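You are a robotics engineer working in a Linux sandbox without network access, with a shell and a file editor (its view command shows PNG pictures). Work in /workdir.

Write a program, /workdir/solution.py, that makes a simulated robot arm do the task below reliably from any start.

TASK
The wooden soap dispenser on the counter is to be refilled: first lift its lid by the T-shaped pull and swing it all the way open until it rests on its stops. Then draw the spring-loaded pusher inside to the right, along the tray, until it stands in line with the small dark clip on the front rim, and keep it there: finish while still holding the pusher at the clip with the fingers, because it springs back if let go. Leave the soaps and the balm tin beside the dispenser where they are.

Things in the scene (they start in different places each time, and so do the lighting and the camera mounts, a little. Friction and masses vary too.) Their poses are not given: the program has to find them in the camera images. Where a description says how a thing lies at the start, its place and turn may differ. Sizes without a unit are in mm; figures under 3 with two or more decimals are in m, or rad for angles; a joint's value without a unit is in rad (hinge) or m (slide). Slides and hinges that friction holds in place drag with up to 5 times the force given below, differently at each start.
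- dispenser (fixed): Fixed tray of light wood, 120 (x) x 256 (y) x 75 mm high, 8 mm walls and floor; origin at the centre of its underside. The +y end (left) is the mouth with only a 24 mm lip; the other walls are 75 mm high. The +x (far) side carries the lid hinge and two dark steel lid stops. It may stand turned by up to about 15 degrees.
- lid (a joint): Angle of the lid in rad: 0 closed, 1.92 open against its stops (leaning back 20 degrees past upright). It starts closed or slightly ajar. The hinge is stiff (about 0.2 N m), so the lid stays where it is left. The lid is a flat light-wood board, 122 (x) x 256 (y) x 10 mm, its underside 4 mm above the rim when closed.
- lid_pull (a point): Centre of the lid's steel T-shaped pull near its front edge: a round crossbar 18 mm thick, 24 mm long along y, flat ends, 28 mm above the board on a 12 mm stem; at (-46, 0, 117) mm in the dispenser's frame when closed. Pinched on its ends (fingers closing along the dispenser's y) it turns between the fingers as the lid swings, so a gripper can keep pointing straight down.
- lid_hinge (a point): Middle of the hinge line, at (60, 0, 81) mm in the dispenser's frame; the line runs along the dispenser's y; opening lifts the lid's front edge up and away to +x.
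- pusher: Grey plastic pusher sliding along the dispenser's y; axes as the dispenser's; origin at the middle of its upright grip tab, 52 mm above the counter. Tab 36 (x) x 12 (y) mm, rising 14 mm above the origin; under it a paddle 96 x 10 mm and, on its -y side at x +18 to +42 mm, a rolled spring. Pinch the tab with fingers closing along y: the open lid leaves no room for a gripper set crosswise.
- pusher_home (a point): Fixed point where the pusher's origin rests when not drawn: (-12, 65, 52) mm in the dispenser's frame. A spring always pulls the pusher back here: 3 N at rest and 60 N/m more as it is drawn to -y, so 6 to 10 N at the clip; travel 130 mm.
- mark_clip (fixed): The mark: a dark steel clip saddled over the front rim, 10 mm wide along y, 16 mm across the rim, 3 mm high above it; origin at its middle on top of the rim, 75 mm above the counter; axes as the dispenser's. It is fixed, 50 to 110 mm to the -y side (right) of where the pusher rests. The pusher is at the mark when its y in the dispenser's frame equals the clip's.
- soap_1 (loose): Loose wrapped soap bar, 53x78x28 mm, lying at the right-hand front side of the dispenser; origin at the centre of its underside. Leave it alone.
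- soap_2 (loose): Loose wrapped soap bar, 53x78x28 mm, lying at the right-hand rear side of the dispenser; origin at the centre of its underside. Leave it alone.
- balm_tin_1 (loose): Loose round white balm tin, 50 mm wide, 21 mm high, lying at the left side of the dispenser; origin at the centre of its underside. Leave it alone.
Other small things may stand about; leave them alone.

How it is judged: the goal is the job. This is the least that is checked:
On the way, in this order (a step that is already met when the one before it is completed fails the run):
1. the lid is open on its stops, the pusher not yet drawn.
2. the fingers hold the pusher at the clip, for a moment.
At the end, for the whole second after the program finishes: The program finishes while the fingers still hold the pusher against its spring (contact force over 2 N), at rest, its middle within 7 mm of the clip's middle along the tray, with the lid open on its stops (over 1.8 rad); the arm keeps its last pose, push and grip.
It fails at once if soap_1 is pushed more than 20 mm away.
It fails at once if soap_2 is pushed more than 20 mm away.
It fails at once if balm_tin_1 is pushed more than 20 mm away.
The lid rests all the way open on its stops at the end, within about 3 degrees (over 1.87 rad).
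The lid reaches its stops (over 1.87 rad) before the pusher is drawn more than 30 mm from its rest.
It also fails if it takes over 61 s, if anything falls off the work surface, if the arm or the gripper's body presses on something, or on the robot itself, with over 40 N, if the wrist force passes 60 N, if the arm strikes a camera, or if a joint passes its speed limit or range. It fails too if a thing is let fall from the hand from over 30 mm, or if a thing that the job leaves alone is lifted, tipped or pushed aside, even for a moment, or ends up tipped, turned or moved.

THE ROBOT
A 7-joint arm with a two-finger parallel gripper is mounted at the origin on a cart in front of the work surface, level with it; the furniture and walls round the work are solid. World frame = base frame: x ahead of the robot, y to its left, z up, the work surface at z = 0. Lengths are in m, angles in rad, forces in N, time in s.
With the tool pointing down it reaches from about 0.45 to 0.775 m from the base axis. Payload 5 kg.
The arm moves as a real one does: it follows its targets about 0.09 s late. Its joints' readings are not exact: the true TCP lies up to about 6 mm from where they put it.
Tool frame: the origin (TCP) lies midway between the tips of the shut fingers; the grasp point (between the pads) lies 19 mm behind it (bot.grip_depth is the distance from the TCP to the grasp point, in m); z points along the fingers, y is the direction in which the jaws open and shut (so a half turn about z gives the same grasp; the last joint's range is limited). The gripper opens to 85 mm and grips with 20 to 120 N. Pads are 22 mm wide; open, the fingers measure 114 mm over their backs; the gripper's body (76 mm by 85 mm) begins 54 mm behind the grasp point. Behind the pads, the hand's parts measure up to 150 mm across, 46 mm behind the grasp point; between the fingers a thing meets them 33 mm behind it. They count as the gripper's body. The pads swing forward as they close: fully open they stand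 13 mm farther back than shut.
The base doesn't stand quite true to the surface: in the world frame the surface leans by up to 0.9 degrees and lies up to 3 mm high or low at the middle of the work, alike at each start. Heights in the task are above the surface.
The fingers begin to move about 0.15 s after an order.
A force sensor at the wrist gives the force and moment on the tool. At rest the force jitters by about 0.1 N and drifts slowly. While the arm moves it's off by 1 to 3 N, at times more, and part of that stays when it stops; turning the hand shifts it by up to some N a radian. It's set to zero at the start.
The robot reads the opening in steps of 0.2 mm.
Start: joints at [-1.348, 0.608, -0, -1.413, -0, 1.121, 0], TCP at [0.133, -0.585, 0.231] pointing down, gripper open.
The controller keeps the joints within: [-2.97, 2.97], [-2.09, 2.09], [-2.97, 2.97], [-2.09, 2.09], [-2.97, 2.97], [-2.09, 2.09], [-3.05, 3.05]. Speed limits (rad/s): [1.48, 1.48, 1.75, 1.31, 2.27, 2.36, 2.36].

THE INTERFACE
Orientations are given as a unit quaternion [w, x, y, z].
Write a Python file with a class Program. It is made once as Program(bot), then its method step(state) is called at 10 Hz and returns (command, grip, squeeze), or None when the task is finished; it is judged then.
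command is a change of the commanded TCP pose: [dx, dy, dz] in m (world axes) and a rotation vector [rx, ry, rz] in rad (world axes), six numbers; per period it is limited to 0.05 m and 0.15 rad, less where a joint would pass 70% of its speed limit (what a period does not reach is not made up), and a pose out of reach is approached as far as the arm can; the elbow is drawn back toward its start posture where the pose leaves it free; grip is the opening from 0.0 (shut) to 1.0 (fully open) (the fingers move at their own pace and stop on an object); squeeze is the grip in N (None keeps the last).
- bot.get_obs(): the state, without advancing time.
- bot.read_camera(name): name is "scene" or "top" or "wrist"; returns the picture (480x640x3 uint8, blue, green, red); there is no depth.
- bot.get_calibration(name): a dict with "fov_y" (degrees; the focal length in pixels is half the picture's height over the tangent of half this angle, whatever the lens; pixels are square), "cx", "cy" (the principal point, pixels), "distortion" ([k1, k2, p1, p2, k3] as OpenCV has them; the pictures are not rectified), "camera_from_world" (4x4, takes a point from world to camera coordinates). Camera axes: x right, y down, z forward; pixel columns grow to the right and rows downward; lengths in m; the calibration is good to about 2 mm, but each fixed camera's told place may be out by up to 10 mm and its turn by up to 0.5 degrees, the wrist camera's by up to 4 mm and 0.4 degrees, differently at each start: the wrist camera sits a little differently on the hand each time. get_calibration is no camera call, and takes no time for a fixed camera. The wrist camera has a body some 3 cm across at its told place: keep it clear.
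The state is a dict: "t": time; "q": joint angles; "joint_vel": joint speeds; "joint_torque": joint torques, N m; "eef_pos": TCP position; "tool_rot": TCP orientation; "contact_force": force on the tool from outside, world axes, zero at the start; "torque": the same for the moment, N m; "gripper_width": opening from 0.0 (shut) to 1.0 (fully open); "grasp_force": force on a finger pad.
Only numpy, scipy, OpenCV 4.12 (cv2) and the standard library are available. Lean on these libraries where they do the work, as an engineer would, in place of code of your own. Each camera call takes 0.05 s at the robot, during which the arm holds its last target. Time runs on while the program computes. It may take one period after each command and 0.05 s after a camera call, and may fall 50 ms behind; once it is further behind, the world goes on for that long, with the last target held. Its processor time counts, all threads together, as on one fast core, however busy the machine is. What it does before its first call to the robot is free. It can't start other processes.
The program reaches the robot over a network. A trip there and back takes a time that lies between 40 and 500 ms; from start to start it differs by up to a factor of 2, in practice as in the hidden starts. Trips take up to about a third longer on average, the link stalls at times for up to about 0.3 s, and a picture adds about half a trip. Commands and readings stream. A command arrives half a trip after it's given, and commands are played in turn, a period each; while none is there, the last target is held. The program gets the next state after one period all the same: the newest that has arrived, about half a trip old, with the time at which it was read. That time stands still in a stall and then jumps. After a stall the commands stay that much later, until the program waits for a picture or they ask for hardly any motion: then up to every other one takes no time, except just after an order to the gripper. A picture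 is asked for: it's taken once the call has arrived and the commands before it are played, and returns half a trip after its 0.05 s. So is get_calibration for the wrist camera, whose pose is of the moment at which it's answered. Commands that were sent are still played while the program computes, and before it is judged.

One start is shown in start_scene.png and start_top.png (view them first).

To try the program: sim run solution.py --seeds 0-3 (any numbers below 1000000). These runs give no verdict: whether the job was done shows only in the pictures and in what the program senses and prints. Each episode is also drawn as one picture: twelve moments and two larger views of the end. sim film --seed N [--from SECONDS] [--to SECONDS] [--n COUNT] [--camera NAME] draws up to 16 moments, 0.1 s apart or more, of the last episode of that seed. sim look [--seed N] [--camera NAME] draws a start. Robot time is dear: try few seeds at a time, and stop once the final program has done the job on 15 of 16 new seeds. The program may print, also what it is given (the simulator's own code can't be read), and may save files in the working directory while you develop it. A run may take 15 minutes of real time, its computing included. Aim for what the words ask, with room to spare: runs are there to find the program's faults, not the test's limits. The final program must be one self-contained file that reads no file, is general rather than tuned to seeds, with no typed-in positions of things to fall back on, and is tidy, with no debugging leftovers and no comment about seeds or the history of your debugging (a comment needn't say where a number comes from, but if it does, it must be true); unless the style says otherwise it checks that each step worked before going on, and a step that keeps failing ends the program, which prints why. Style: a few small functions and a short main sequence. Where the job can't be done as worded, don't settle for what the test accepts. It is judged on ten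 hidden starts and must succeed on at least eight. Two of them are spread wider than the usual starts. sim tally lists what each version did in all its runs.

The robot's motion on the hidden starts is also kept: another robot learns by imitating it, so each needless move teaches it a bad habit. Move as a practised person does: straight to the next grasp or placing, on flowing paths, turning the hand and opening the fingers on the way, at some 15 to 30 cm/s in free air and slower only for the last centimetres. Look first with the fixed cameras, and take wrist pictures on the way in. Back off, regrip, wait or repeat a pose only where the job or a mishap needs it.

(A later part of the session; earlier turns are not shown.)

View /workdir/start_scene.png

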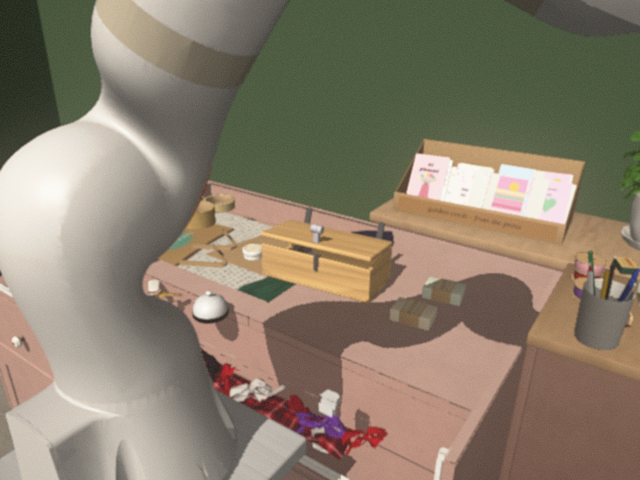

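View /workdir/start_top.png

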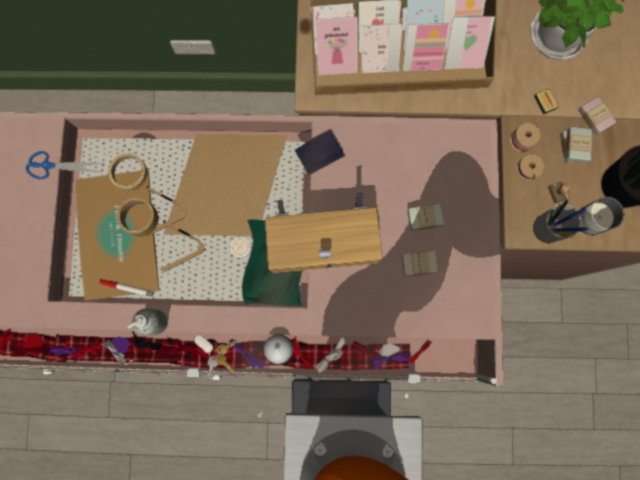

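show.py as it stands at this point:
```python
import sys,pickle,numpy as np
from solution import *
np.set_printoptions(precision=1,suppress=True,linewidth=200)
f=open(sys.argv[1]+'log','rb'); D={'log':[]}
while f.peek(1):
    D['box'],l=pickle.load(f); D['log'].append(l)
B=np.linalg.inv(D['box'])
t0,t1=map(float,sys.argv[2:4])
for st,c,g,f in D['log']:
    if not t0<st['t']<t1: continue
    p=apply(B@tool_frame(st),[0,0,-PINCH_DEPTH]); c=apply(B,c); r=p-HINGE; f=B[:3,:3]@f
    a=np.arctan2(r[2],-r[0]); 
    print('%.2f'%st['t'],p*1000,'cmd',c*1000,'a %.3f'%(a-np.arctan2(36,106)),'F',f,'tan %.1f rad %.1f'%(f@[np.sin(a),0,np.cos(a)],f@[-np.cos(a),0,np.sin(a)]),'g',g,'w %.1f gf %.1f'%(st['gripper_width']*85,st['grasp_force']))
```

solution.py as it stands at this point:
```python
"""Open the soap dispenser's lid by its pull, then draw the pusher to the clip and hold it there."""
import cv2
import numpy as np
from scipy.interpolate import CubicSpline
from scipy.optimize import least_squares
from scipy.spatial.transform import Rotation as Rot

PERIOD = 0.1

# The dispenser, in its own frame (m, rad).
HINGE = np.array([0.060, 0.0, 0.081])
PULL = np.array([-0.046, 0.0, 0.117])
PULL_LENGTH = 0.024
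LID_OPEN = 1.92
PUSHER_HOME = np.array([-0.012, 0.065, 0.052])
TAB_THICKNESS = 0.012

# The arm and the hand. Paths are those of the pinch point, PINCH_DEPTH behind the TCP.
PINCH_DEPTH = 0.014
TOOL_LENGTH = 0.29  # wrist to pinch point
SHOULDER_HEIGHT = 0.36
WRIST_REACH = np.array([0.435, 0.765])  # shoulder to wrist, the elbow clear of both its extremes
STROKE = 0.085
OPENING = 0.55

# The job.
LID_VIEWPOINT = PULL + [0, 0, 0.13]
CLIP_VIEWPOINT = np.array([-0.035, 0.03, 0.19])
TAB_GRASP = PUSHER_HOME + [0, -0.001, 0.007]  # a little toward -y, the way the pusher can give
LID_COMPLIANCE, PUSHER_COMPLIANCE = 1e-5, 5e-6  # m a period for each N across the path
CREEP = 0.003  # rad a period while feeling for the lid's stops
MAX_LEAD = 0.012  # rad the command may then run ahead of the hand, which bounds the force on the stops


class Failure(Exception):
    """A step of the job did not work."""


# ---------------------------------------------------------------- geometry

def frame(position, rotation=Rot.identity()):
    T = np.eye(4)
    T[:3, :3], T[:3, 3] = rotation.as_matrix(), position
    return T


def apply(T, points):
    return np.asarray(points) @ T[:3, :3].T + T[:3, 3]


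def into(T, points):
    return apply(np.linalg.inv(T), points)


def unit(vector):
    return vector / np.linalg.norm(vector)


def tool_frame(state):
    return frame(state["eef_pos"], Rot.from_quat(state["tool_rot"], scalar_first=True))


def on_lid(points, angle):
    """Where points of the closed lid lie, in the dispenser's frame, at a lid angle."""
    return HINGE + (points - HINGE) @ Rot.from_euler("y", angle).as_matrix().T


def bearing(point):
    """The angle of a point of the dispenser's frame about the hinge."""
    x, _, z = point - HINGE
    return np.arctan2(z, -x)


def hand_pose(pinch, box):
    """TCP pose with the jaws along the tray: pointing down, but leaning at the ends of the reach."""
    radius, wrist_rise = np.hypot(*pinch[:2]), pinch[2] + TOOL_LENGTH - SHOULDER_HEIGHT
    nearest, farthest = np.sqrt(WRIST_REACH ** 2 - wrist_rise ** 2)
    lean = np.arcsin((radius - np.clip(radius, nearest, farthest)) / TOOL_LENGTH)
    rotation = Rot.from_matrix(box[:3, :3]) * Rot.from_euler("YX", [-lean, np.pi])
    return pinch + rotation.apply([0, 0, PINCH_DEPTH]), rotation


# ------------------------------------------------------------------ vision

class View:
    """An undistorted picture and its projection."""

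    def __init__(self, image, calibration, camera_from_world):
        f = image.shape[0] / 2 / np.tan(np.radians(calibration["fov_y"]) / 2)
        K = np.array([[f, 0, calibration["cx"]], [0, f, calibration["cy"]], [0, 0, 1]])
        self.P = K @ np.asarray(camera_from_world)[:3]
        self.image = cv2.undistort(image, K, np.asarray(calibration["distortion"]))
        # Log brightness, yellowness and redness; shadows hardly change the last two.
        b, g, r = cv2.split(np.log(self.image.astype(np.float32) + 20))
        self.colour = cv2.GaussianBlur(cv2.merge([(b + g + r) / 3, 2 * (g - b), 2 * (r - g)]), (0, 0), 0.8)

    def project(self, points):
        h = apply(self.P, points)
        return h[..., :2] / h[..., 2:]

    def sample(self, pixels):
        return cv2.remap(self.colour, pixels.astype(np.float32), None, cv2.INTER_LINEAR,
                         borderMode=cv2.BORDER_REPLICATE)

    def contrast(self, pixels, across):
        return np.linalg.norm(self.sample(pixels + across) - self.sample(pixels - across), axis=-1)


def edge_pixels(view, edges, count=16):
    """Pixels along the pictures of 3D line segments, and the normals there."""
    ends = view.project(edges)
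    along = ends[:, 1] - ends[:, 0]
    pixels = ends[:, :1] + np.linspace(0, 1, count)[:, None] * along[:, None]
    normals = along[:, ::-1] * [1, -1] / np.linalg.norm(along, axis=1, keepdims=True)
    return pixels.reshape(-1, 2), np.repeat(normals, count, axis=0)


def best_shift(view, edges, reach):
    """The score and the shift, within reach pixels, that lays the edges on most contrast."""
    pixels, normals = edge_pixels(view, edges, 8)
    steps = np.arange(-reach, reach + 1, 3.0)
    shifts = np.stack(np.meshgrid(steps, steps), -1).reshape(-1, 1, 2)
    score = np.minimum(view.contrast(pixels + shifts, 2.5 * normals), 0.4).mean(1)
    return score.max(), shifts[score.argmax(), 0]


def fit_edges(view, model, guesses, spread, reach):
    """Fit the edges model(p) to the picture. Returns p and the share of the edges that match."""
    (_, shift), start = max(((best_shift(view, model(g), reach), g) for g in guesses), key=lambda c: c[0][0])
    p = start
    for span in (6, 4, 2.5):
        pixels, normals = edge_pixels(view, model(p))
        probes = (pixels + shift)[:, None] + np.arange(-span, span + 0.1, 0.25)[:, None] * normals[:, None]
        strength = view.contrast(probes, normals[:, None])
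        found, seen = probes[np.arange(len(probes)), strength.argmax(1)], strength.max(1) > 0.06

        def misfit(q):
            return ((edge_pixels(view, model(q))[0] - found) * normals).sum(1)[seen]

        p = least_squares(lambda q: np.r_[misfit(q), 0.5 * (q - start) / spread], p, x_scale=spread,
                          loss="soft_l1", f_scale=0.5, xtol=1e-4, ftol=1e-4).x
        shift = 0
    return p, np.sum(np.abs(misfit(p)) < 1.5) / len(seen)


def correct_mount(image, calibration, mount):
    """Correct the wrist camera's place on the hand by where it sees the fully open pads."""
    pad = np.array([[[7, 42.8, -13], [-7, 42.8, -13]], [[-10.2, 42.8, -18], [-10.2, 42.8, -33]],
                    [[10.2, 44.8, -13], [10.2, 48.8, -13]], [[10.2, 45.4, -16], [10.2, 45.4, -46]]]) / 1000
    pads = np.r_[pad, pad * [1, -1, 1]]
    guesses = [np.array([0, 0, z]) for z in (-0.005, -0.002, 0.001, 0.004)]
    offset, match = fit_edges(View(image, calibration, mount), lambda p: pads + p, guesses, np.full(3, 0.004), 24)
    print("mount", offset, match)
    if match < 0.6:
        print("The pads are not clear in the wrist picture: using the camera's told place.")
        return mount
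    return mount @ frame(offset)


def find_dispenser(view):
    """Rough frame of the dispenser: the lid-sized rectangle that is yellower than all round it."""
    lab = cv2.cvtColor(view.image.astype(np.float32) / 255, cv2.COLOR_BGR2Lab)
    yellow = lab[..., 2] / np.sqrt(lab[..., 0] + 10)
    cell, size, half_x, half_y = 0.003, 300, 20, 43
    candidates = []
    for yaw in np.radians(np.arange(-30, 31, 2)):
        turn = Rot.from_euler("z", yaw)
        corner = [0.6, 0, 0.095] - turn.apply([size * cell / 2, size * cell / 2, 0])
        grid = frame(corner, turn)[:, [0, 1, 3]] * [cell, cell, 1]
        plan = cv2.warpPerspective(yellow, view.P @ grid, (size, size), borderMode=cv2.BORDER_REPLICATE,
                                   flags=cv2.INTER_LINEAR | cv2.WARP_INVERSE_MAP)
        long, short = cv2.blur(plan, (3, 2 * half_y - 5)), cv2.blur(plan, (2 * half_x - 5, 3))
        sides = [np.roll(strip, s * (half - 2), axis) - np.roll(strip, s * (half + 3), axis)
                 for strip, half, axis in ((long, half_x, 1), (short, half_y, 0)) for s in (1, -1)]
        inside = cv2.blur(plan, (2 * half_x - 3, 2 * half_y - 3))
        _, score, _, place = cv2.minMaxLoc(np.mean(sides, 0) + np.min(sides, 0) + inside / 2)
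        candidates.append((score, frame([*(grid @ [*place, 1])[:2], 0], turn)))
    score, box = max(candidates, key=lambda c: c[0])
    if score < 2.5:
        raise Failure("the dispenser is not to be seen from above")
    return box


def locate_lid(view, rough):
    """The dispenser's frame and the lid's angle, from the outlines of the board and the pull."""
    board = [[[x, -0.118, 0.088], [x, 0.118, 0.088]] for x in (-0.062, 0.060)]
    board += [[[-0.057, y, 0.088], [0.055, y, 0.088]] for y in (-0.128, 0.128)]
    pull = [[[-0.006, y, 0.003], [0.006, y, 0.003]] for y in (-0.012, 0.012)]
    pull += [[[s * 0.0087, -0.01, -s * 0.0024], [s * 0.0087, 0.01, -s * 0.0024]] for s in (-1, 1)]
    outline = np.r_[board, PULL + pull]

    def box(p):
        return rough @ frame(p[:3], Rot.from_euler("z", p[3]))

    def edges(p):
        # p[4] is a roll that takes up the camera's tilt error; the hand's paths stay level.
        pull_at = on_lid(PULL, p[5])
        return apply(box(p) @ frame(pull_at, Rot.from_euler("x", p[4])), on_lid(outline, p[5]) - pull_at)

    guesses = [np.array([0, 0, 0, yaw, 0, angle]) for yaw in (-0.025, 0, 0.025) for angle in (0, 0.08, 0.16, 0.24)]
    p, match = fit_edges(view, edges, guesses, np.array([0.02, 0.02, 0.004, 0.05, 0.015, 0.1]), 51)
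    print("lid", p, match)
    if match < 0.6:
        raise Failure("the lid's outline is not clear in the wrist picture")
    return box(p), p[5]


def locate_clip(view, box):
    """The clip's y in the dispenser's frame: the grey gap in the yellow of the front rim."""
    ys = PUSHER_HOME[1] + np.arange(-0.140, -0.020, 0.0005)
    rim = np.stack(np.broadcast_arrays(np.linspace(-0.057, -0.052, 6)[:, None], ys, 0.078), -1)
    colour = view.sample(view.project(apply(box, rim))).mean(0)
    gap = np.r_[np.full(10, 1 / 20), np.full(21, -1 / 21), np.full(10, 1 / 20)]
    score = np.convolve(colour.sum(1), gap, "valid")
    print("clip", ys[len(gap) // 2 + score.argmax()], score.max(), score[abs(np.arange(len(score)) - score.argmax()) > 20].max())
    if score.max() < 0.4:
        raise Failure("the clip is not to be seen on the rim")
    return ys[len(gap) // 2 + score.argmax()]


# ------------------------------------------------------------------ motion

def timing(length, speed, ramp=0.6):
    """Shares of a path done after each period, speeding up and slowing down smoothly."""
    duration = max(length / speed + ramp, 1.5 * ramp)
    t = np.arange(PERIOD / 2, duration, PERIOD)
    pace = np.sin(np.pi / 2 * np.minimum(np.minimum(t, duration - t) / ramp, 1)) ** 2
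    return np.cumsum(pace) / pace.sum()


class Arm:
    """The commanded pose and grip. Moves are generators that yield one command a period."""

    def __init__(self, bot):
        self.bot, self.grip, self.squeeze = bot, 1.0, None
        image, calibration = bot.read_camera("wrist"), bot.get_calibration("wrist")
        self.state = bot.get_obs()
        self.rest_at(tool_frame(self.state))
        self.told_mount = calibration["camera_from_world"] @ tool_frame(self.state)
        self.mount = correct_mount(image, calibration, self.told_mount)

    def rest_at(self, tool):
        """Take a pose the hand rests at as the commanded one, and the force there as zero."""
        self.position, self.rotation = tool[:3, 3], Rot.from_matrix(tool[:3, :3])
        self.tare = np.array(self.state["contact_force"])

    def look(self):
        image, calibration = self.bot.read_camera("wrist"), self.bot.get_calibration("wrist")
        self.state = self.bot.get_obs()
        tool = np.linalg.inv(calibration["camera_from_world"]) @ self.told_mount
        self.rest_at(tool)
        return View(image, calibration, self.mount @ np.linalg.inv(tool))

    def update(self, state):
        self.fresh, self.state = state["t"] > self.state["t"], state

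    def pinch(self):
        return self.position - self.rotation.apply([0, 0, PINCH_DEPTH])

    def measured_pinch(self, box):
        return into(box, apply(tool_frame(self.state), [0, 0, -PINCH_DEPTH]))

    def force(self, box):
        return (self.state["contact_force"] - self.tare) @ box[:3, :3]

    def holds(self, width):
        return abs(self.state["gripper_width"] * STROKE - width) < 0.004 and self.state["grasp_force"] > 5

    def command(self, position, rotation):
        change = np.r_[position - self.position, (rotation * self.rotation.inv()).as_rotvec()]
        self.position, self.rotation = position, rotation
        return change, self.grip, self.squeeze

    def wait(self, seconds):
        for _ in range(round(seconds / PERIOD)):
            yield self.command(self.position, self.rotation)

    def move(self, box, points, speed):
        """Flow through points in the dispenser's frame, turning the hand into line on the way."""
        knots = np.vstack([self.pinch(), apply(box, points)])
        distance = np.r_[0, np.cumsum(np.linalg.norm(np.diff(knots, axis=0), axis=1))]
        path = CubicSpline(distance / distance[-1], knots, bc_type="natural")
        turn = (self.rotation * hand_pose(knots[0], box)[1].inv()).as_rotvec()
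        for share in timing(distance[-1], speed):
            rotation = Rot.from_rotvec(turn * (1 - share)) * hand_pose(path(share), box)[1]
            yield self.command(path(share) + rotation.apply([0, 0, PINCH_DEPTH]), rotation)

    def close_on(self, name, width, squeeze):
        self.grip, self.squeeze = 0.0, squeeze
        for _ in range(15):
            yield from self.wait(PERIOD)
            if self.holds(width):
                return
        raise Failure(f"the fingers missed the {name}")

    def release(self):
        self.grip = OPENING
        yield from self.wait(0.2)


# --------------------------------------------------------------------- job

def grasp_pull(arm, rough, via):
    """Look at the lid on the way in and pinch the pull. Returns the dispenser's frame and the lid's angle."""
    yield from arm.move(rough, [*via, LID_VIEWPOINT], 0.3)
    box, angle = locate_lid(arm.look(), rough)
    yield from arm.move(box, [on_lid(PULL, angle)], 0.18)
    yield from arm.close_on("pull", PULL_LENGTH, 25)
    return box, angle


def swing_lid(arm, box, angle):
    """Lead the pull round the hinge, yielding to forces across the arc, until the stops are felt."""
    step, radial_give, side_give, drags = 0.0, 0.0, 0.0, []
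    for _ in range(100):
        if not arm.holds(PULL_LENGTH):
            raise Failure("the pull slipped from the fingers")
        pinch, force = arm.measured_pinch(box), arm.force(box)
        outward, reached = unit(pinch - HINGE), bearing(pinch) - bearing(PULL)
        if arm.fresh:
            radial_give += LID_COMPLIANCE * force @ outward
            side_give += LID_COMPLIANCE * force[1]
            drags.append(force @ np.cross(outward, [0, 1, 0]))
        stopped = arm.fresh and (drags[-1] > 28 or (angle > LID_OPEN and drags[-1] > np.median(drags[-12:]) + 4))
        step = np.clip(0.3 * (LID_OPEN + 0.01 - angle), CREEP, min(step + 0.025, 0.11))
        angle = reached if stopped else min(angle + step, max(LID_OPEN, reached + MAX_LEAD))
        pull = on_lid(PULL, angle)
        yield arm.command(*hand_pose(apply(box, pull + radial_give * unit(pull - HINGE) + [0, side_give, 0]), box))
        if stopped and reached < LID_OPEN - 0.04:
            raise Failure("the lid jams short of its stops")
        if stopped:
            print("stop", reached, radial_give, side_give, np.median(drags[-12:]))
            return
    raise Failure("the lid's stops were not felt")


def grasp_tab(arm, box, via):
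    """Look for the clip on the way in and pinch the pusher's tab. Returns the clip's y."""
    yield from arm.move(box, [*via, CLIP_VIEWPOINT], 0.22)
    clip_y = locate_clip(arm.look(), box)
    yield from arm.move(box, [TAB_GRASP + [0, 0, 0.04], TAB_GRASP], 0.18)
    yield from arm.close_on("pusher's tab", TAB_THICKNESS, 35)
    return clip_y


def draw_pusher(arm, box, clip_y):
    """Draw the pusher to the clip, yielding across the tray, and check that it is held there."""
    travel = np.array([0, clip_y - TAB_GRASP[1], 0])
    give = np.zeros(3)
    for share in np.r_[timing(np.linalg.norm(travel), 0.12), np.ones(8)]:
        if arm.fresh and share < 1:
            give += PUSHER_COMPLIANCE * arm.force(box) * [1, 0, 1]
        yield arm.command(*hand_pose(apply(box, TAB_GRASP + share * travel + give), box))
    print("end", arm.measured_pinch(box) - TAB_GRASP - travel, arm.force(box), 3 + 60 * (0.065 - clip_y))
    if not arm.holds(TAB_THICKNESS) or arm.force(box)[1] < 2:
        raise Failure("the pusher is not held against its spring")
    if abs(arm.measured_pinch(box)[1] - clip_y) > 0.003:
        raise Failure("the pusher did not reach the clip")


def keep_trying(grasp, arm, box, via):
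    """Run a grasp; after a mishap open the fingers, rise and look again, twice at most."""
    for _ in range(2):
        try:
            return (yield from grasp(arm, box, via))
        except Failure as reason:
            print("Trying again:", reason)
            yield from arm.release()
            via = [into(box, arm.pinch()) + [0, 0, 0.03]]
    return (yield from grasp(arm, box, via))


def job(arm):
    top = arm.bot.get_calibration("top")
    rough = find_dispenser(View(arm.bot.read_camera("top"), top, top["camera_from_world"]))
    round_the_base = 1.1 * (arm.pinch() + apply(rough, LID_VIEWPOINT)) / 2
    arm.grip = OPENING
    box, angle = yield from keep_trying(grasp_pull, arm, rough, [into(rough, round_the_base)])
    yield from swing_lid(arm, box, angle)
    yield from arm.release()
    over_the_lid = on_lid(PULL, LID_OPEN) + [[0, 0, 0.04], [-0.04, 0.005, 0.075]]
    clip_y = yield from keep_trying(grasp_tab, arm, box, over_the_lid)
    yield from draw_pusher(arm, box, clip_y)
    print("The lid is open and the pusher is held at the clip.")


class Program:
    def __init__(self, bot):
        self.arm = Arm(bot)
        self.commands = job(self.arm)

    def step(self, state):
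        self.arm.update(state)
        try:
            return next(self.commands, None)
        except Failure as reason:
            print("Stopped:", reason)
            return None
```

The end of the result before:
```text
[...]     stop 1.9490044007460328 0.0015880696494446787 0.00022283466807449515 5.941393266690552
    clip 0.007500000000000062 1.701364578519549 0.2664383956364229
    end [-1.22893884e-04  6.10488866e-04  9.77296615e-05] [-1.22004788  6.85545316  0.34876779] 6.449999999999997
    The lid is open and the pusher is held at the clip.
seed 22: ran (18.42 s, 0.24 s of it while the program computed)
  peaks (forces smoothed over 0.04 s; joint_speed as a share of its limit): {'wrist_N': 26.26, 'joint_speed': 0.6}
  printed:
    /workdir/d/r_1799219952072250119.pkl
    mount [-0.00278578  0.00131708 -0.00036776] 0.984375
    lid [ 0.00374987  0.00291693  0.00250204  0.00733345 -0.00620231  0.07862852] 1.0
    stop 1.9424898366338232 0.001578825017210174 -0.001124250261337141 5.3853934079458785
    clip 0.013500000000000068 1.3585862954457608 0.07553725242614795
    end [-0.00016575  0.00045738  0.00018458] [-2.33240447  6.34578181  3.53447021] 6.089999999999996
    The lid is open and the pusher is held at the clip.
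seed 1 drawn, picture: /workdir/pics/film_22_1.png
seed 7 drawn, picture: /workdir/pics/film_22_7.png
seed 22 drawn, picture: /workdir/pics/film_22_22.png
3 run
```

```bash
cd /workdir; python3 show.py d/r_1799219952072250119.pkl 7.5 11.5; sim film --seed 7 --from 7 --to 13 --n 12
```

View /workdir/pics/film_22_7.png

```text
7.56 [ 64.9  -0.9 193. ] cmd [118.7  -0.7 177. ] a 1.287 F [-6.6 -0.9  8.6] tan -7.0 rad 8.3 g 0.0 w 23.3 gf 34.6
7.66 [ 77.2  -0.9 191.9] cmd [122.7  -0.7 174.6] a 1.397 F [-4.6 -1.7  8. ] tan -5.8 rad 7.2 g 0.0 w 23.3 gf 34.8
7.75 [ 88.4  -0.9 189.7] cmd [125.4  -0.7 172.8] a 1.499 F [-3.9 -1.3  8.9] tan -6.0 rad 7.6 g 0.0 w 23.3 gf 35.0
7.85 [100.2  -1.  186.1] cmd [127.3  -0.8 171.5] a 1.609 F [-2.  -2.9  9.9] tan -5.4 rad 8.5 g 0.0 w 23.3 gf 35.3
7.96 [110.5  -1.  181.7] cmd [128.6  -0.8 170.6] a 1.708 F [-0.8 -2.6  9.7] tan -5.0 rad 8.3 g 0.0 w 23.3 gf 35.5
8.05 [116.7  -1.  178.6] cmd [129.5  -0.8 170. ] a 1.769 F [ 0.1 -2.9 10.4] tan -5.2 rad 9.0 g 0.0 w 23.3 gf 35.6
8.16 [121.6  -1.1 175.7] cmd [130.2  -0.8 169.6] a 1.821 F [-0.3 -3.   9.6] tan -5.5 rad 7.9 g 0.0 w 23.3 gf 35.6
8.26 [124.7  -1.1 173.7] cmd [130.7  -0.9 169.3] a 1.853 F [-0.  -3.   8.9] tan -5.1 rad 7.3 g 0.0 w 23.3 gf 35.6
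8.35 [126.7  -1.1 172.3] cmd [130.8  -0.9 169.2] a 1.874 F [-0.4 -3.1  7.9] tan -5.0 rad 6.1 g 0.0 w 23.3 gf 35.6
8.46 [128.3  -1.1 171.2] cmd [130.9  -0.9 169.3] a 1.892 F [-1.2 -2.5  7.2] tan -5.3 rad 5.0 g 0.0 w 23.3 gf 35.5
8.56 [129.3  -1.1 170.4] cmd [130.9  -1.  169.3] a 1.903 F [-2.  -2.9  6.5] tan -5.6 rad 3.9 g 0.0 w 23.3 gf 35.4
8.66 [130.   -1.1 169.9] cmd [131.1  -1.  169.2] a 1.910 F [-1.6 -2.3  6.2] tan -5.1 rad 3.9 g 0.0 w 23.3 gf 35.4
8.75 [130.5  -1.1 169.6] cmd [131.4  -1.  169. ] a 1.915 F [-2.5 -1.9  5.8] tan -5.5 rad 3.0 g 0.0 w 23.3 gf 35.3
8.86 [130.7  -1.2 169.4] cmd [131.7  -1.  168.8] a 1.918 F [-2.9 -1.8  5.6] tan -5.8 rad 2.6 g 0.0 w 23.3 gf 35.3
8.96 [130.7  -1.2 169.4] cmd [131.9  -1.  168.6] a 1.918 F [-3.  -1.7  5.4] tan -5.7 rad 2.3 g 0.0 w 23.3 gf 35.3
9.06 [130.8  -1.2 169.4] cmd [131.9  -1.1 168.7] a 1.918 F [-3.5 -1.3  4.8] tan -5.7 rad 1.5 g 0.0 w 23.3 gf 35.2
9.15 [130.9  -1.2 169.3] cmd [132.   -1.1 168.6] a 1.920 F [-3.7 -0.9  4.9] tan -6.0 rad 1.5 g 0.0 w 23.3 gf 35.2
9.26 [131.2  -1.2 169.1] cmd [132.3  -1.1 168.4] a 1.923 F [-3.4 -1.2  4.8] tan -5.7 rad 1.6 g 0.0 w 23.3 gf 35.2
9.36 [131.4  -1.2 168.9] cmd [132.6  -1.1 168.2] a 1.926 F [-3.2 -0.8  4.5] tan -5.3 rad 1.4 g 0.0 w 23.3 gf 35.1
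9.45 [131.6  -1.2 168.8] cmd [132.7  -1.1 168. ] a 1.928 F [-3.2 -0.8  4.5] tan -5.3 rad 1.5 g 0.0 w 23.3 gf 35.1
9.56 [131.7  -1.2 168.7] cmd [132.8  -1.1 168. ] a 1.928 F [-3.4 -0.9  4.5] tan -5.5 rad 1.4 g 0.0 w 23.3 gf 35.1
9.66 [131.8  -1.2 168.7] cmd [132.9  -1.1 167.9] a 1.929 F [-3.2 -0.5  4.2] tan -5.1 rad 1.2 g 0.0 w 23.3 gf 35.1
9.76 [132.   -1.2 168.5] cmd [133.1  -1.1 167.7] a 1.932 F [-3.7 -0.4  4.6] tan -5.8 rad 1.2 g 0.0 w 23.3 gf 35.1
9.86 [132.2  -1.2 168.3] cmd [133.4  -1.1 167.5] a 1.935 F [-3.9 -0.2  4.3] tan -5.7 rad 0.9 g 0.0 w 23.3 gf 35.1
9.96 [132.4  -1.2 168.1] cmd [133.6  -1.1 167.4] a 1.937 F [-3.4 -0.3  4.2] tan -5.3 rad 1.1 g 0.0 w 23.3 gf 35.1
10.06 [132.6  -1.2 168. ] cmd [133.7  -1.1 167.3] a 1.938 F [-3.4 -0.4  4.1] tan -5.2 rad 0.9 g 0.0 w 23.3 gf 35.1
10.16 [132.6  -1.2 168. ] cmd [133.8  -1.1 167.2] a 1.939 F [-3.9 -0.1  3.9] tan -5.4 rad 0.5 g 0.0 w 23.3 gf 35.1
10.26 [132.8  -1.2 167.8] cmd [134.   -1.1 167.1] a 1.941 F [-3.7 -0.1  3.8] tan -5.3 rad 0.5 g 0.0 w 23.3 gf 35.0
10.36 [132.9  -1.2 167.7] cmd [133.1  -1.1 167.9] a 1.942 F [-8.5 -0.4 10. ] tan -13.0 rad 2.2 g 0.0 w 23.3 gf 35.7
10.46 [133.   -1.2 167.7] cmd [133.1  -1.1 167.9] a 1.943 F [-12.   -0.2  14. ] tan -18.2 rad 2.9 g 0.55 w 23.3 gf 36.2
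10.56 [133.   -1.2 167.7] cmd [133.1  -1.1 167.9] a 1.944 F [-13.9   0.   16.3] tan -21.2 rad 3.5 g 0.55 w 23.3 gf 36.5
10.66 [133.1  -1.2 167.6] cmd [133.1  -1.1 168.3] a 1.944 F [-15.5   0.1  18.1] tan -23.5 rad 3.9 g 0.55 w 23.3 gf 36.8
10.76 [133.1  -1.2 167.6] cmd [133.3  -1.1 171.6] a 1.944 F [-16.1   0.2  19.4] tan -24.8 rad 4.5 g 0.55 w 23.3 gf 37.1
10.85 [132.9  -1.2 167.8] cmd [133.8  -0.9 180.1] a 1.942 F [-4.9 -0.3  3.5] tan -6.0 rad -0.4 g 0.55 w 23.3 gf 35.1
10.96 [132.9  -1.2 167.9] cmd [133.4  -0.6 194.1] a 1.941 F [-1.8 -0.2  0.9] tan -2.0 rad -0.5 g 0.55 w 23.3 gf 34.7
11.06 [133.   -1.2 167.9] cmd [128.5   0.2 211.7] a 1.942 F [-0.  -0.1  0.1] tan -0.1 rad 0.1 g 0.55 w 36.5 gf 0.0
11.16 [133.1  -1.2 168.3] cmd [114.8   1.9 228.9] a 1.940 F [-0.2 -0.3 -0.3] tan 0.1 rad -0.3 g 0.55 w 46.7 gf 0.0
11.26 [133.2  -1.1 170.9] cmd [ 95.6   4.3 241.1] a 1.926 F [ 0.3 -0.2 -1.6] tan 1.2 rad -1.1 g 0.55 w 46.7 gf 0.0
11.36 [133.5  -1.  178.1] cmd [ 75.1   7.2 246.6] a 1.892 F [-0.2  0.2 -1.7] tan 0.9 rad -1.4 g 0.55 w 46.7 gf 0.0
11.46 [133.2  -0.7 190.5] cmd [ 55.   10.7 245.5] a 1.833 F [ 0.8 -1.2 -2.5] tan 2.1 rad -1.7 g 0.55 w 46.7 gf 0.0
picture: /workdir/pics/part_0_7.png
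```

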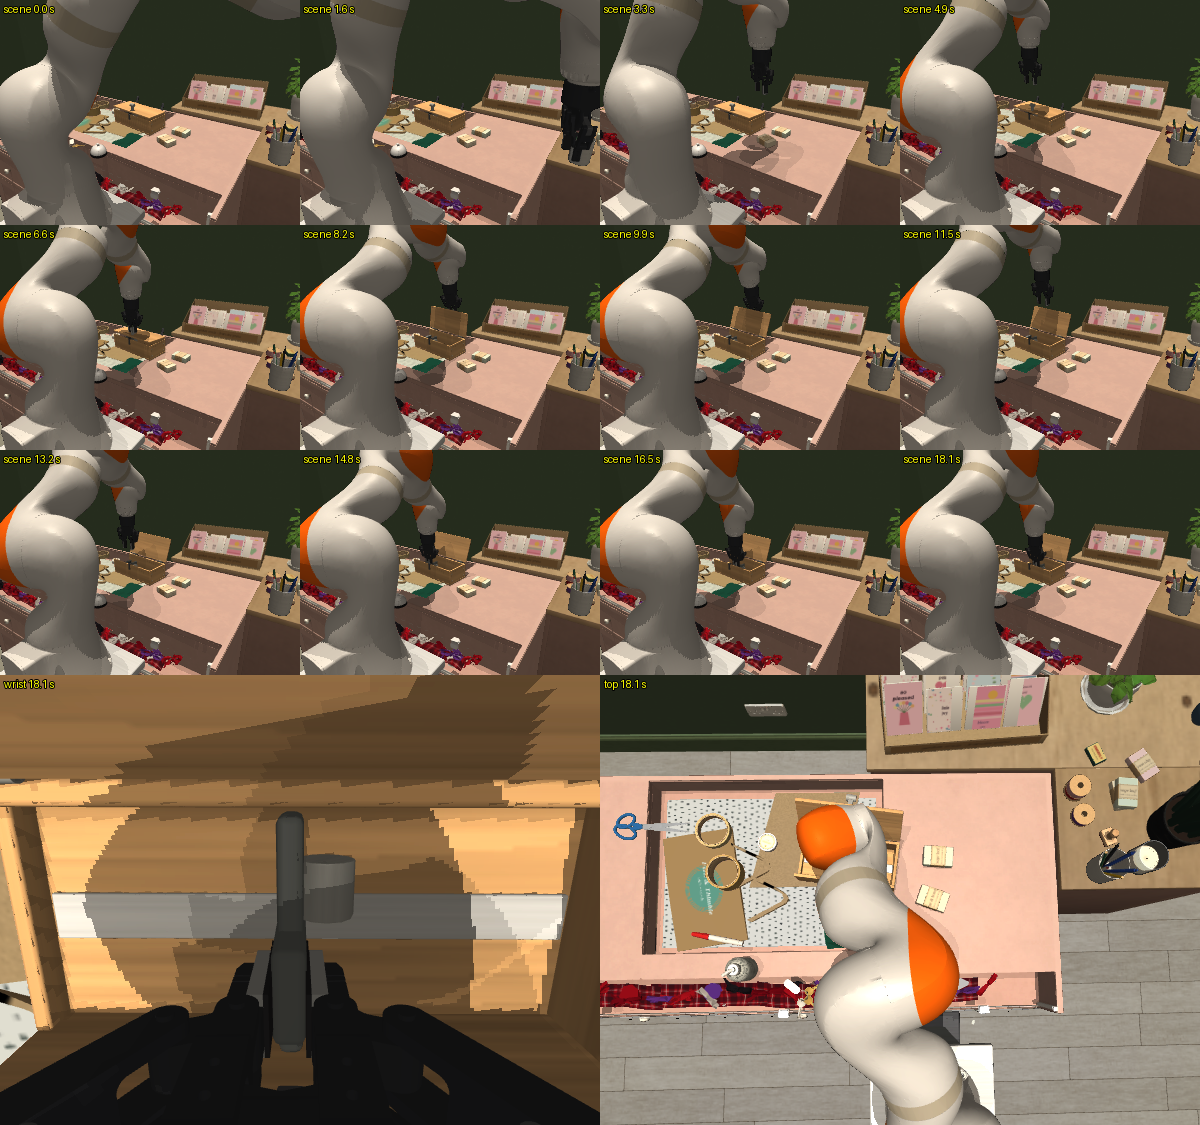

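```bash
cd /workdir; cat > chk2.py <<'E'
import glob,pickle
from solution import *
np.set_printoptions(precision=2,suppress=True,linewidth=200)
def prof(v,box,xs,z,ys): return v.sample(v.project(apply(box,np.stack(np.broadcast_arrays(xs[:,None],ys,z),-1)))).mean(0)
gap=np.r_[np.full(10,1/20),np.full(21,-1/21),np.full(10,1/20)]
for f in sorted(glob.glob('old/r_*pkl')+glob.glob('d/r_*pkl'))[1:]:
    D=pickle.load(open(f,'rb')); box=D['box']; W=[p for p in D['pics'] if p[0]=='wrist']
    v2,v3=[View(im,D['lens'],D['mount']@np.linalg.inv(tool_frame(st))) for _,im,st in W[-2:]]
    ys=np.arange(-.075,.045,.0005); c=prof(v2,box,np.linspace(-.057,-.052,6),.078,ys); out=[]
    for w in ([1,1,1],[.4,1,1],[0,1,1]):
        s=np.convolve(c@w,gap,'valid'); k=s.argmax(); out+=[ys[20+k]*1000,s.max(),s[abs(np.arange(len(s))-k)>20].max()]
    cy=out[3]/1000
    ys=cy+np.arange(-.03,.03,.0002); c=prof(v3,box,np.linspace(.039,.043,4),.04,ys)[:,1]
    g=np.gradient(c); m=len(ys)//2
    pad=(ys[g[:m].argmin()]+ys[m+g[m:].argmax()])/2
    print(np.array(out),'paddle-clip mm %.1f'%((pad-cy)*1000), 'width %.1f'%((ys[m+g[m:].argmax()]-ys[g[:m].argmin()])*1000))
E
python3 chk2.py
python3 - <<'E'
import re
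s=open('solution.py').read()
def rep(a,b):
    global s
    assert s.count(a)==1,a
    s=s.replace(a,b)
s=re.sub(r'\n *print\("(mount|lid|clip|stop|end)",.*','',s)
rep("LID_OPEN + 0.01 - angle","LID_OPEN + 0.02 - angle")
rep("max(LID_OPEN, reached + MAX_LEAD)","max(LID_OPEN, reached) + MAX_LEAD")
rep("MAX_LEAD = 0.012","MAX_LEAD = 0.013")
rep("colour.sum(1)","colour @ [0.4, 1, 1]")
rep("score.max() < 0.4","score.max() < 0.35")
rep('''        if stopped and reached < LID_OPEN - 0.04:
            raise Failure("the lid jams short of its stops")
        if stopped:
            return
''','''        if stopped:
            if reached < LID_OPEN - 0.04:
                raise Failure("the lid jams short of its stops")
            return
''')
rep('''    if not arm.holds(TAB_THICKNESS) or arm.force(box)[1] < 2:''','''    spring, miss = arm.force(box)[1], abs(arm.measured_pinch(box)[1] - clip_y)
    if not arm.holds(TAB_THICKNESS) or spring < 2:''')
rep('''    if abs(arm.measured_pinch(box)[1] - clip_y) > 0.003:
        raise Failure("the pusher did not reach the clip")
''','''    if miss > 0.003:
        raise Failure("the pusher did not reach the clip")
    print(f"Holding the pusher at the clip, drawn {-1000 * travel[1]:.0f} mm, against {spring:.1f} N.")
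''')
rep('''    print("The lid is open and the pusher is held at the clip.")\n''','')
rep("self.bot, self.grip, self.squeeze = bot, 1.0, None","self.bot, self.grip, self.squeeze, self.fresh = bot, 1.0, None, True")
rep("    def update(self, state):\n",'    def update(self, state):\n        """Take the newest state; it is not fresh while the link stalls."""\n')
rep("    def look(self):\n",'    def look(self):\n        """A wrist picture, taken as the hand comes to rest."""\n')
open('solution.py','w').write(s)
E
cat solution.py
```

```text
[13.5   1.36  0.08 13.5   1.14  0.02 13.5   0.99  0.01] paddle-clip mm 0.4 width 10.0
[-20.     1.19   0.16 -20.     1.01   0.07 -20.     0.88   0.01] paddle-clip mm 0.7 width 10.2
[24.5   1.08  0.66 24.    0.71  0.49 24.    0.47  0.38] paddle-clip mm 2.4 width 46.4
[9.   1.31 0.04 9.   1.1  0.02 9.   0.96 0.01] paddle-clip mm 0.5 width 10.2
[-1.    1.59  0.01 -1.    1.34  0.01 -1.    1.18  0.01] paddle-clip mm 0.5 width 10.2
[-19.5    1.22   0.17 -20.     1.03   0.07 -20.     0.9    0.01] paddle-clip mm 1.1 width 10.2
[7.5  1.7  0.27 7.5  1.35 0.13 7.5  1.12 0.04] paddle-clip mm 0.7 width 10.2
[-12.     1.51   0.01 -12.     1.28   0.01 -12.     1.12   0.01] paddle-clip mm 0.5 width 10.2
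[-26.     1.55   0.29 -26.     1.22   0.11 -26.     1.     0.02] paddle-clip mm 0.5 width 10.2
[13.5   1.34  0.08 13.5   1.13  0.03 13.5   0.98  0.01] paddle-clip mm 0.4 width 10.0
"""Open the soap dispenser's lid by its pull, then draw the pusher to the clip and hold it there."""
import cv2
import numpy as np
from scipy.interpolate import CubicSpline
from scipy.optimize import least_squares
from scipy.spatial.transform import Rotation as Rot

PERIOD = 0.1

# The dispenser, in its own frame (m, rad).
HINGE = np.array([0.060, 0.0, 0.081])
PULL = np.array([-0.046, 0.0, 0.117])
PULL_LENGTH = 0.024
LID_OPEN = 1.92
PUSHER_HOME = np.array([-0.012, 0.065, 0.052])
TAB_THICKNESS = 0.012

# The arm and the hand. Paths are those of the pinch point, PINCH_DEPTH behind the TCP.
PINCH_DEPTH = 0.014
TOOL_LENGTH = 0.29  # wrist to pinch point
SHOULDER_HEIGHT = 0.36
WRIST_REACH = np.array([0.435, 0.765])  # shoulder to wrist, the elbow clear of both its extremes
STROKE = 0.085
OPENING = 0.55

# The job.
LID_VIEWPOINT = PULL + [0, 0, 0.13]
CLIP_VIEWPOINT = np.array([-0.035, 0.03, 0.19])
TAB_GRASP = PUSHER_HOME + [0, -0.001, 0.007]  # a little toward -y, the way the pusher can give
LID_COMPLIANCE, PUSHER_COMPLIANCE = 1e-5, 5e-6  # m a period for each N across the path
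CREEP = 0.003  # rad a period while feeling for the lid's stops
MAX_LEAD = 0.013  # rad the command may then run ahead of the hand, which bounds the force on the stops


class Failure(Exception):
    """A step of the job did not work."""


# ---------------------------------------------------------------- geometry

def frame(position, rotation=Rot.identity()):
    T = np.eye(4)
    T[:3, :3], T[:3, 3] = rotation.as_matrix(), position
    return T


def apply(T, points):
    return np.asarray(points) @ T[:3, :3].T + T[:3, 3]


def into(T, points):
    return apply(np.linalg.inv(T), points)


def unit(vector):
    return vector / np.linalg.norm(vector)


def tool_frame(state):
    return frame(state["eef_pos"], Rot.from_quat(state["tool_rot"], scalar_first=True))


def on_lid(points, angle):
    """Where points of the closed lid lie, in the dispenser's frame, at a lid angle."""
    return HINGE + (points - HINGE) @ Rot.from_euler("y", angle).as_matrix().T


def bearing(point):
    """The angle of a point of the dispenser's frame about the hinge."""
    x, _, z = point - HINGE
    return np.arctan2(z, -x)


def hand_pose(pinch, box):
    """TCP pose with the jaws along the tray: pointing down, but leaning at the ends of the reach."""
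    radius, wrist_rise = np.hypot(*pinch[:2]), pinch[2] + TOOL_LENGTH - SHOULDER_HEIGHT
    nearest, farthest = np.sqrt(WRIST_REACH ** 2 - wrist_rise ** 2)
    lean = np.arcsin((radius - np.clip(radius, nearest, farthest)) / TOOL_LENGTH)
    rotation = Rot.from_matrix(box[:3, :3]) * Rot.from_euler("YX", [-lean, np.pi])
    return pinch + rotation.apply([0, 0, PINCH_DEPTH]), rotation


# ------------------------------------------------------------------ vision

class View:
    """An undistorted picture and its projection."""

    def __init__(self, image, calibration, camera_from_world):
        f = image.shape[0] / 2 / np.tan(np.radians(calibration["fov_y"]) / 2)
        K = np.array([[f, 0, calibration["cx"]], [0, f, calibration["cy"]], [0, 0, 1]])
        self.P = K @ np.asarray(camera_from_world)[:3]
        self.image = cv2.undistort(image, K, np.asarray(calibration["distortion"]))
        # Log brightness, yellowness and redness; shadows hardly change the last two.
        b, g, r = cv2.split(np.log(self.image.astype(np.float32) + 20))
        self.colour = cv2.GaussianBlur(cv2.merge([(b + g + r) / 3, 2 * (g - b), 2 * (r - g)]), (0, 0), 0.8)

    def project(self, points):
        h = apply(self.P, points)
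        return h[..., :2] / h[..., 2:]

    def sample(self, pixels):
        return cv2.remap(self.colour, pixels.astype(np.float32), None, cv2.INTER_LINEAR,
                         borderMode=cv2.BORDER_REPLICATE)

    def contrast(self, pixels, across):
        return np.linalg.norm(self.sample(pixels + across) - self.sample(pixels - across), axis=-1)


def edge_pixels(view, edges, count=16):
    """Pixels along the pictures of 3D line segments, and the normals there."""
    ends = view.project(edges)
    along = ends[:, 1] - ends[:, 0]
    pixels = ends[:, :1] + np.linspace(0, 1, count)[:, None] * along[:, None]
    normals = along[:, ::-1] * [1, -1] / np.linalg.norm(along, axis=1, keepdims=True)
    return pixels.reshape(-1, 2), np.repeat(normals, count, axis=0)


def best_shift(view, edges, reach):
    """The score and the shift, within reach pixels, that lays the edges on most contrast."""
    pixels, normals = edge_pixels(view, edges, 8)
    steps = np.arange(-reach, reach + 1, 3.0)
    shifts = np.stack(np.meshgrid(steps, steps), -1).reshape(-1, 1, 2)
    score = np.minimum(view.contrast(pixels + shifts, 2.5 * normals), 0.4).mean(1)
    return score.max(), shifts[score.argmax(), 0]


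def fit_edges(view, model, guesses, spread, reach):
    """Fit the edges model(p) to the picture. Returns p and the share of the edges that match."""
    (_, shift), start = max(((best_shift(view, model(g), reach), g) for g in guesses), key=lambda c: c[0][0])
    p = start
    for span in (6, 4, 2.5):
        pixels, normals = edge_pixels(view, model(p))
        probes = (pixels + shift)[:, None] + np.arange(-span, span + 0.1, 0.25)[:, None] * normals[:, None]
        strength = view.contrast(probes, normals[:, None])
        found, seen = probes[np.arange(len(probes)), strength.argmax(1)], strength.max(1) > 0.06

        def misfit(q):
            return ((edge_pixels(view, model(q))[0] - found) * normals).sum(1)[seen]

        p = least_squares(lambda q: np.r_[misfit(q), 0.5 * (q - start) / spread], p, x_scale=spread,
                          loss="soft_l1", f_scale=0.5, xtol=1e-4, ftol=1e-4).x
        shift = 0
    return p, np.sum(np.abs(misfit(p)) < 1.5) / len(seen)


def correct_mount(image, calibration, mount):
    """Correct the wrist camera's place on the hand by where it sees the fully open pads."""
    pad = np.array([[[7, 42.8, -13], [-7, 42.8, -13]], [[-10.2, 42.8, -18], [-10.2, 42.8, -33]],
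                    [[10.2, 44.8, -13], [10.2, 48.8, -13]], [[10.2, 45.4, -16], [10.2, 45.4, -46]]]) / 1000
    pads = np.r_[pad, pad * [1, -1, 1]]
    guesses = [np.array([0, 0, z]) for z in (-0.005, -0.002, 0.001, 0.004)]
    offset, match = fit_edges(View(image, calibration, mount), lambda p: pads + p, guesses, np.full(3, 0.004), 24)
    if match < 0.6:
        print("The pads are not clear in the wrist picture: using the camera's told place.")
        return mount
    return mount @ frame(offset)


def find_dispenser(view):
    """Rough frame of the dispenser: the lid-sized rectangle that is yellower than all round it."""
    lab = cv2.cvtColor(view.image.astype(np.float32) / 255, cv2.COLOR_BGR2Lab)
    yellow = lab[..., 2] / np.sqrt(lab[..., 0] + 10)
    cell, size, half_x, half_y = 0.003, 300, 20, 43
    candidates = []
    for yaw in np.radians(np.arange(-30, 31, 2)):
        turn = Rot.from_euler("z", yaw)
        corner = [0.6, 0, 0.095] - turn.apply([size * cell / 2, size * cell / 2, 0])
        grid = frame(corner, turn)[:, [0, 1, 3]] * [cell, cell, 1]
        plan = cv2.warpPerspective(yellow, view.P @ grid, (size, size), borderMode=cv2.BORDER_REPLICATE,
                                   flags=cv2.INTER_LINEAR | cv2.WARP_INVERSE_MAP)
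        long, short = cv2.blur(plan, (3, 2 * half_y - 5)), cv2.blur(plan, (2 * half_x - 5, 3))
        sides = [np.roll(strip, s * (half - 2), axis) - np.roll(strip, s * (half + 3), axis)
                 for strip, half, axis in ((long, half_x, 1), (short, half_y, 0)) for s in (1, -1)]
        inside = cv2.blur(plan, (2 * half_x - 3, 2 * half_y - 3))
        _, score, _, place = cv2.minMaxLoc(np.mean(sides, 0) + np.min(sides, 0) + inside / 2)
        candidates.append((score, frame([*(grid @ [*place, 1])[:2], 0], turn)))
    score, box = max(candidates, key=lambda c: c[0])
    if score < 2.5:
        raise Failure("the dispenser is not to be seen from above")
    return box


def locate_lid(view, rough):
    """The dispenser's frame and the lid's angle, from the outlines of the board and the pull."""
    board = [[[x, -0.118, 0.088], [x, 0.118, 0.088]] for x in (-0.062, 0.060)]
    board += [[[-0.057, y, 0.088], [0.055, y, 0.088]] for y in (-0.128, 0.128)]
    pull = [[[-0.006, y, 0.003], [0.006, y, 0.003]] for y in (-0.012, 0.012)]
    pull += [[[s * 0.0087, -0.01, -s * 0.0024], [s * 0.0087, 0.01, -s * 0.0024]] for s in (-1, 1)]
    outline = np.r_[board, PULL + pull]

    def box(p):
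        return rough @ frame(p[:3], Rot.from_euler("z", p[3]))

    def edges(p):
        # p[4] is a roll that takes up the camera's tilt error; the hand's paths stay level.
        pull_at = on_lid(PULL, p[5])
        return apply(box(p) @ frame(pull_at, Rot.from_euler("x", p[4])), on_lid(outline, p[5]) - pull_at)

    guesses = [np.array([0, 0, 0, yaw, 0, angle]) for yaw in (-0.025, 0, 0.025) for angle in (0, 0.08, 0.16, 0.24)]
    p, match = fit_edges(view, edges, guesses, np.array([0.02, 0.02, 0.004, 0.05, 0.015, 0.1]), 51)
    if match < 0.6:
        raise Failure("the lid's outline is not clear in the wrist picture")
    return box(p), p[5]


def locate_clip(view, box):
    """The clip's y in the dispenser's frame: the grey gap in the yellow of the front rim."""
    ys = PUSHER_HOME[1] + np.arange(-0.140, -0.020, 0.0005)
    rim = np.stack(np.broadcast_arrays(np.linspace(-0.057, -0.052, 6)[:, None], ys, 0.078), -1)
    colour = view.sample(view.project(apply(box, rim))).mean(0)
    gap = np.r_[np.full(10, 1 / 20), np.full(21, -1 / 21), np.full(10, 1 / 20)]
    score = np.convolve(colour @ [0.4, 1, 1], gap, "valid")
    if score.max() < 0.35:
        raise Failure("the clip is not to be seen on the rim")
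    return ys[len(gap) // 2 + score.argmax()]


# ------------------------------------------------------------------ motion

def timing(length, speed, ramp=0.6):
    """Shares of a path done after each period, speeding up and slowing down smoothly."""
    duration = max(length / speed + ramp, 1.5 * ramp)
    t = np.arange(PERIOD / 2, duration, PERIOD)
    pace = np.sin(np.pi / 2 * np.minimum(np.minimum(t, duration - t) / ramp, 1)) ** 2
    return np.cumsum(pace) / pace.sum()


class Arm:
    """The commanded pose and grip. Moves are generators that yield one command a period."""

    def __init__(self, bot):
        self.bot, self.grip, self.squeeze, self.fresh = bot, 1.0, None, True
        image, calibration = bot.read_camera("wrist"), bot.get_calibration("wrist")
        self.state = bot.get_obs()
        self.rest_at(tool_frame(self.state))
        self.told_mount = calibration["camera_from_world"] @ tool_frame(self.state)
        self.mount = correct_mount(image, calibration, self.told_mount)

    def rest_at(self, tool):
        """Take a pose the hand rests at as the commanded one, and the force there as zero."""
        self.position, self.rotation = tool[:3, 3], Rot.from_matrix(tool[:3, :3])
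        self.tare = np.array(self.state["contact_force"])

    def look(self):
        """A wrist picture, taken as the hand comes to rest."""
        image, calibration = self.bot.read_camera("wrist"), self.bot.get_calibration("wrist")
        self.state = self.bot.get_obs()
        tool = np.linalg.inv(calibration["camera_from_world"]) @ self.told_mount
        self.rest_at(tool)
        return View(image, calibration, self.mount @ np.linalg.inv(tool))

    def update(self, state):
        """Take the newest state; it is not fresh while the link stalls."""
        self.fresh, self.state = state["t"] > self.state["t"], state

    def pinch(self):
        return self.position - self.rotation.apply([0, 0, PINCH_DEPTH])

    def measured_pinch(self, box):
        return into(box, apply(tool_frame(self.state), [0, 0, -PINCH_DEPTH]))

    def force(self, box):
        return (self.state["contact_force"] - self.tare) @ box[:3, :3]

    def holds(self, width):
        return abs(self.state["gripper_width"] * STROKE - width) < 0.004 and self.state["grasp_force"] > 5

    def command(self, position, rotation):
        change = np.r_[position - self.position, (rotation * self.rotation.inv()).as_rotvec()]
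        self.position, self.rotation = position, rotation
        return change, self.grip, self.squeeze

    def wait(self, seconds):
        for _ in range(round(seconds / PERIOD)):
            yield self.command(self.position, self.rotation)

    def move(self, box, points, speed):
        """Flow through points in the dispenser's frame, turning the hand into line on the way."""
        knots = np.vstack([self.pinch(), apply(box, points)])
        distance = np.r_[0, np.cumsum(np.linalg.norm(np.diff(knots, axis=0), axis=1))]
        path = CubicSpline(distance / distance[-1], knots, bc_type="natural")
        turn = (self.rotation * hand_pose(knots[0], box)[1].inv()).as_rotvec()
        for share in timing(distance[-1], speed):
            rotation = Rot.from_rotvec(turn * (1 - share)) * hand_pose(path(share), box)[1]
            yield self.command(path(share) + rotation.apply([0, 0, PINCH_DEPTH]), rotation)

    def close_on(self, name, width, squeeze):
        self.grip, self.squeeze = 0.0, squeeze
        for _ in range(15):
            yield from self.wait(PERIOD)
            if self.holds(width):
                return
        raise Failure(f"the fingers missed the {name}")

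    def release(self):
        self.grip = OPENING
        yield from self.wait(0.2)


# --------------------------------------------------------------------- job

def grasp_pull(arm, rough, via):
    """Look at the lid on the way in and pinch the pull. Returns the dispenser's frame and the lid's angle."""
    yield from arm.move(rough, [*via, LID_VIEWPOINT], 0.3)
    box, angle = locate_lid(arm.look(), rough)
    yield from arm.move(box, [on_lid(PULL, angle)], 0.18)
    yield from arm.close_on("pull", PULL_LENGTH, 25)
    return box, angle


def swing_lid(arm, box, angle):
    """Lead the pull round the hinge, yielding to forces across the arc, until the stops are felt."""
    step, radial_give, side_give, drags = 0.0, 0.0, 0.0, []
    for _ in range(100):
        if not arm.holds(PULL_LENGTH):
            raise Failure("the pull slipped from the fingers")
        pinch, force = arm.measured_pinch(box), arm.force(box)
        outward, reached = unit(pinch - HINGE), bearing(pinch) - bearing(PULL)
        if arm.fresh:
            radial_give += LID_COMPLIANCE * force @ outward
            side_give += LID_COMPLIANCE * force[1]
            drags.append(force @ np.cross(outward, [0, 1, 0]))
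        stopped = arm.fresh and (drags[-1] > 28 or (angle > LID_OPEN and drags[-1] > np.median(drags[-12:]) + 4))
        step = np.clip(0.3 * (LID_OPEN + 0.02 - angle), CREEP, min(step + 0.025, 0.11))
        angle = reached if stopped else min(angle + step, max(LID_OPEN, reached) + MAX_LEAD)
        pull = on_lid(PULL, angle)
        yield arm.command(*hand_pose(apply(box, pull + radial_give * unit(pull - HINGE) + [0, side_give, 0]), box))
        if stopped:
            if reached < LID_OPEN - 0.04:
                raise Failure("the lid jams short of its stops")
            return
    raise Failure("the lid's stops were not felt")


def grasp_tab(arm, box, via):
    """Look for the clip on the way in and pinch the pusher's tab. Returns the clip's y."""
    yield from arm.move(box, [*via, CLIP_VIEWPOINT], 0.22)
    clip_y = locate_clip(arm.look(), box)
    yield from arm.move(box, [TAB_GRASP + [0, 0, 0.04], TAB_GRASP], 0.18)
    yield from arm.close_on("pusher's tab", TAB_THICKNESS, 35)
    return clip_y


def draw_pusher(arm, box, clip_y):
    """Draw the pusher to the clip, yielding across the tray, and check that it is held there."""
    travel = np.array([0, clip_y - TAB_GRASP[1], 0])
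    give = np.zeros(3)
    for share in np.r_[timing(np.linalg.norm(travel), 0.12), np.ones(8)]:
        if arm.fresh and share < 1:
            give += PUSHER_COMPLIANCE * arm.force(box) * [1, 0, 1]
        yield arm.command(*hand_pose(apply(box, TAB_GRASP + share * travel + give), box))
    spring, miss = arm.force(box)[1], abs(arm.measured_pinch(box)[1] - clip_y)
    if not arm.holds(TAB_THICKNESS) or spring < 2:
        raise Failure("the pusher is not held against its spring")
    if miss > 0.003:
        raise Failure("the pusher did not reach the clip")
    print(f"Holding the pusher at the clip, drawn {-1000 * travel[1]:.0f} mm, against {spring:.1f} N.")


def keep_trying(grasp, arm, box, via):
    """Run a grasp; after a mishap open the fingers, rise and look again, twice at most."""
    for _ in range(2):
        try:
            return (yield from grasp(arm, box, via))
        except Failure as reason:
            print("Trying again:", reason)
            yield from arm.release()
            via = [into(box, arm.pinch()) + [0, 0, 0.03]]
    return (yield from grasp(arm, box, via))


def job(arm):
    top = arm.bot.get_calibration("top")
    rough = find_dispenser(View(arm.bot.read_camera("top"), top, top["camera_from_world"]))
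    round_the_base = 1.1 * (arm.pinch() + apply(rough, LID_VIEWPOINT)) / 2
    arm.grip = OPENING
    box, angle = yield from keep_trying(grasp_pull, arm, rough, [into(rough, round_the_base)])
    yield from swing_lid(arm, box, angle)
    yield from arm.release()
    over_the_lid = on_lid(PULL, LID_OPEN) + [[0, 0, 0.04], [-0.04, 0.005, 0.075]]
    clip_y = yield from keep_trying(grasp_tab, arm, box, over_the_lid)
    yield from draw_pusher(arm, box, clip_y)


class Program:
    def __init__(self, bot):
        self.arm = Arm(bot)
        self.commands = job(self.arm)

    def step(self, state):
        self.arm.update(state)
        try:
            return next(self.commands, None)
        except Failure as reason:
            print("Stopped:", reason)
            return None
```

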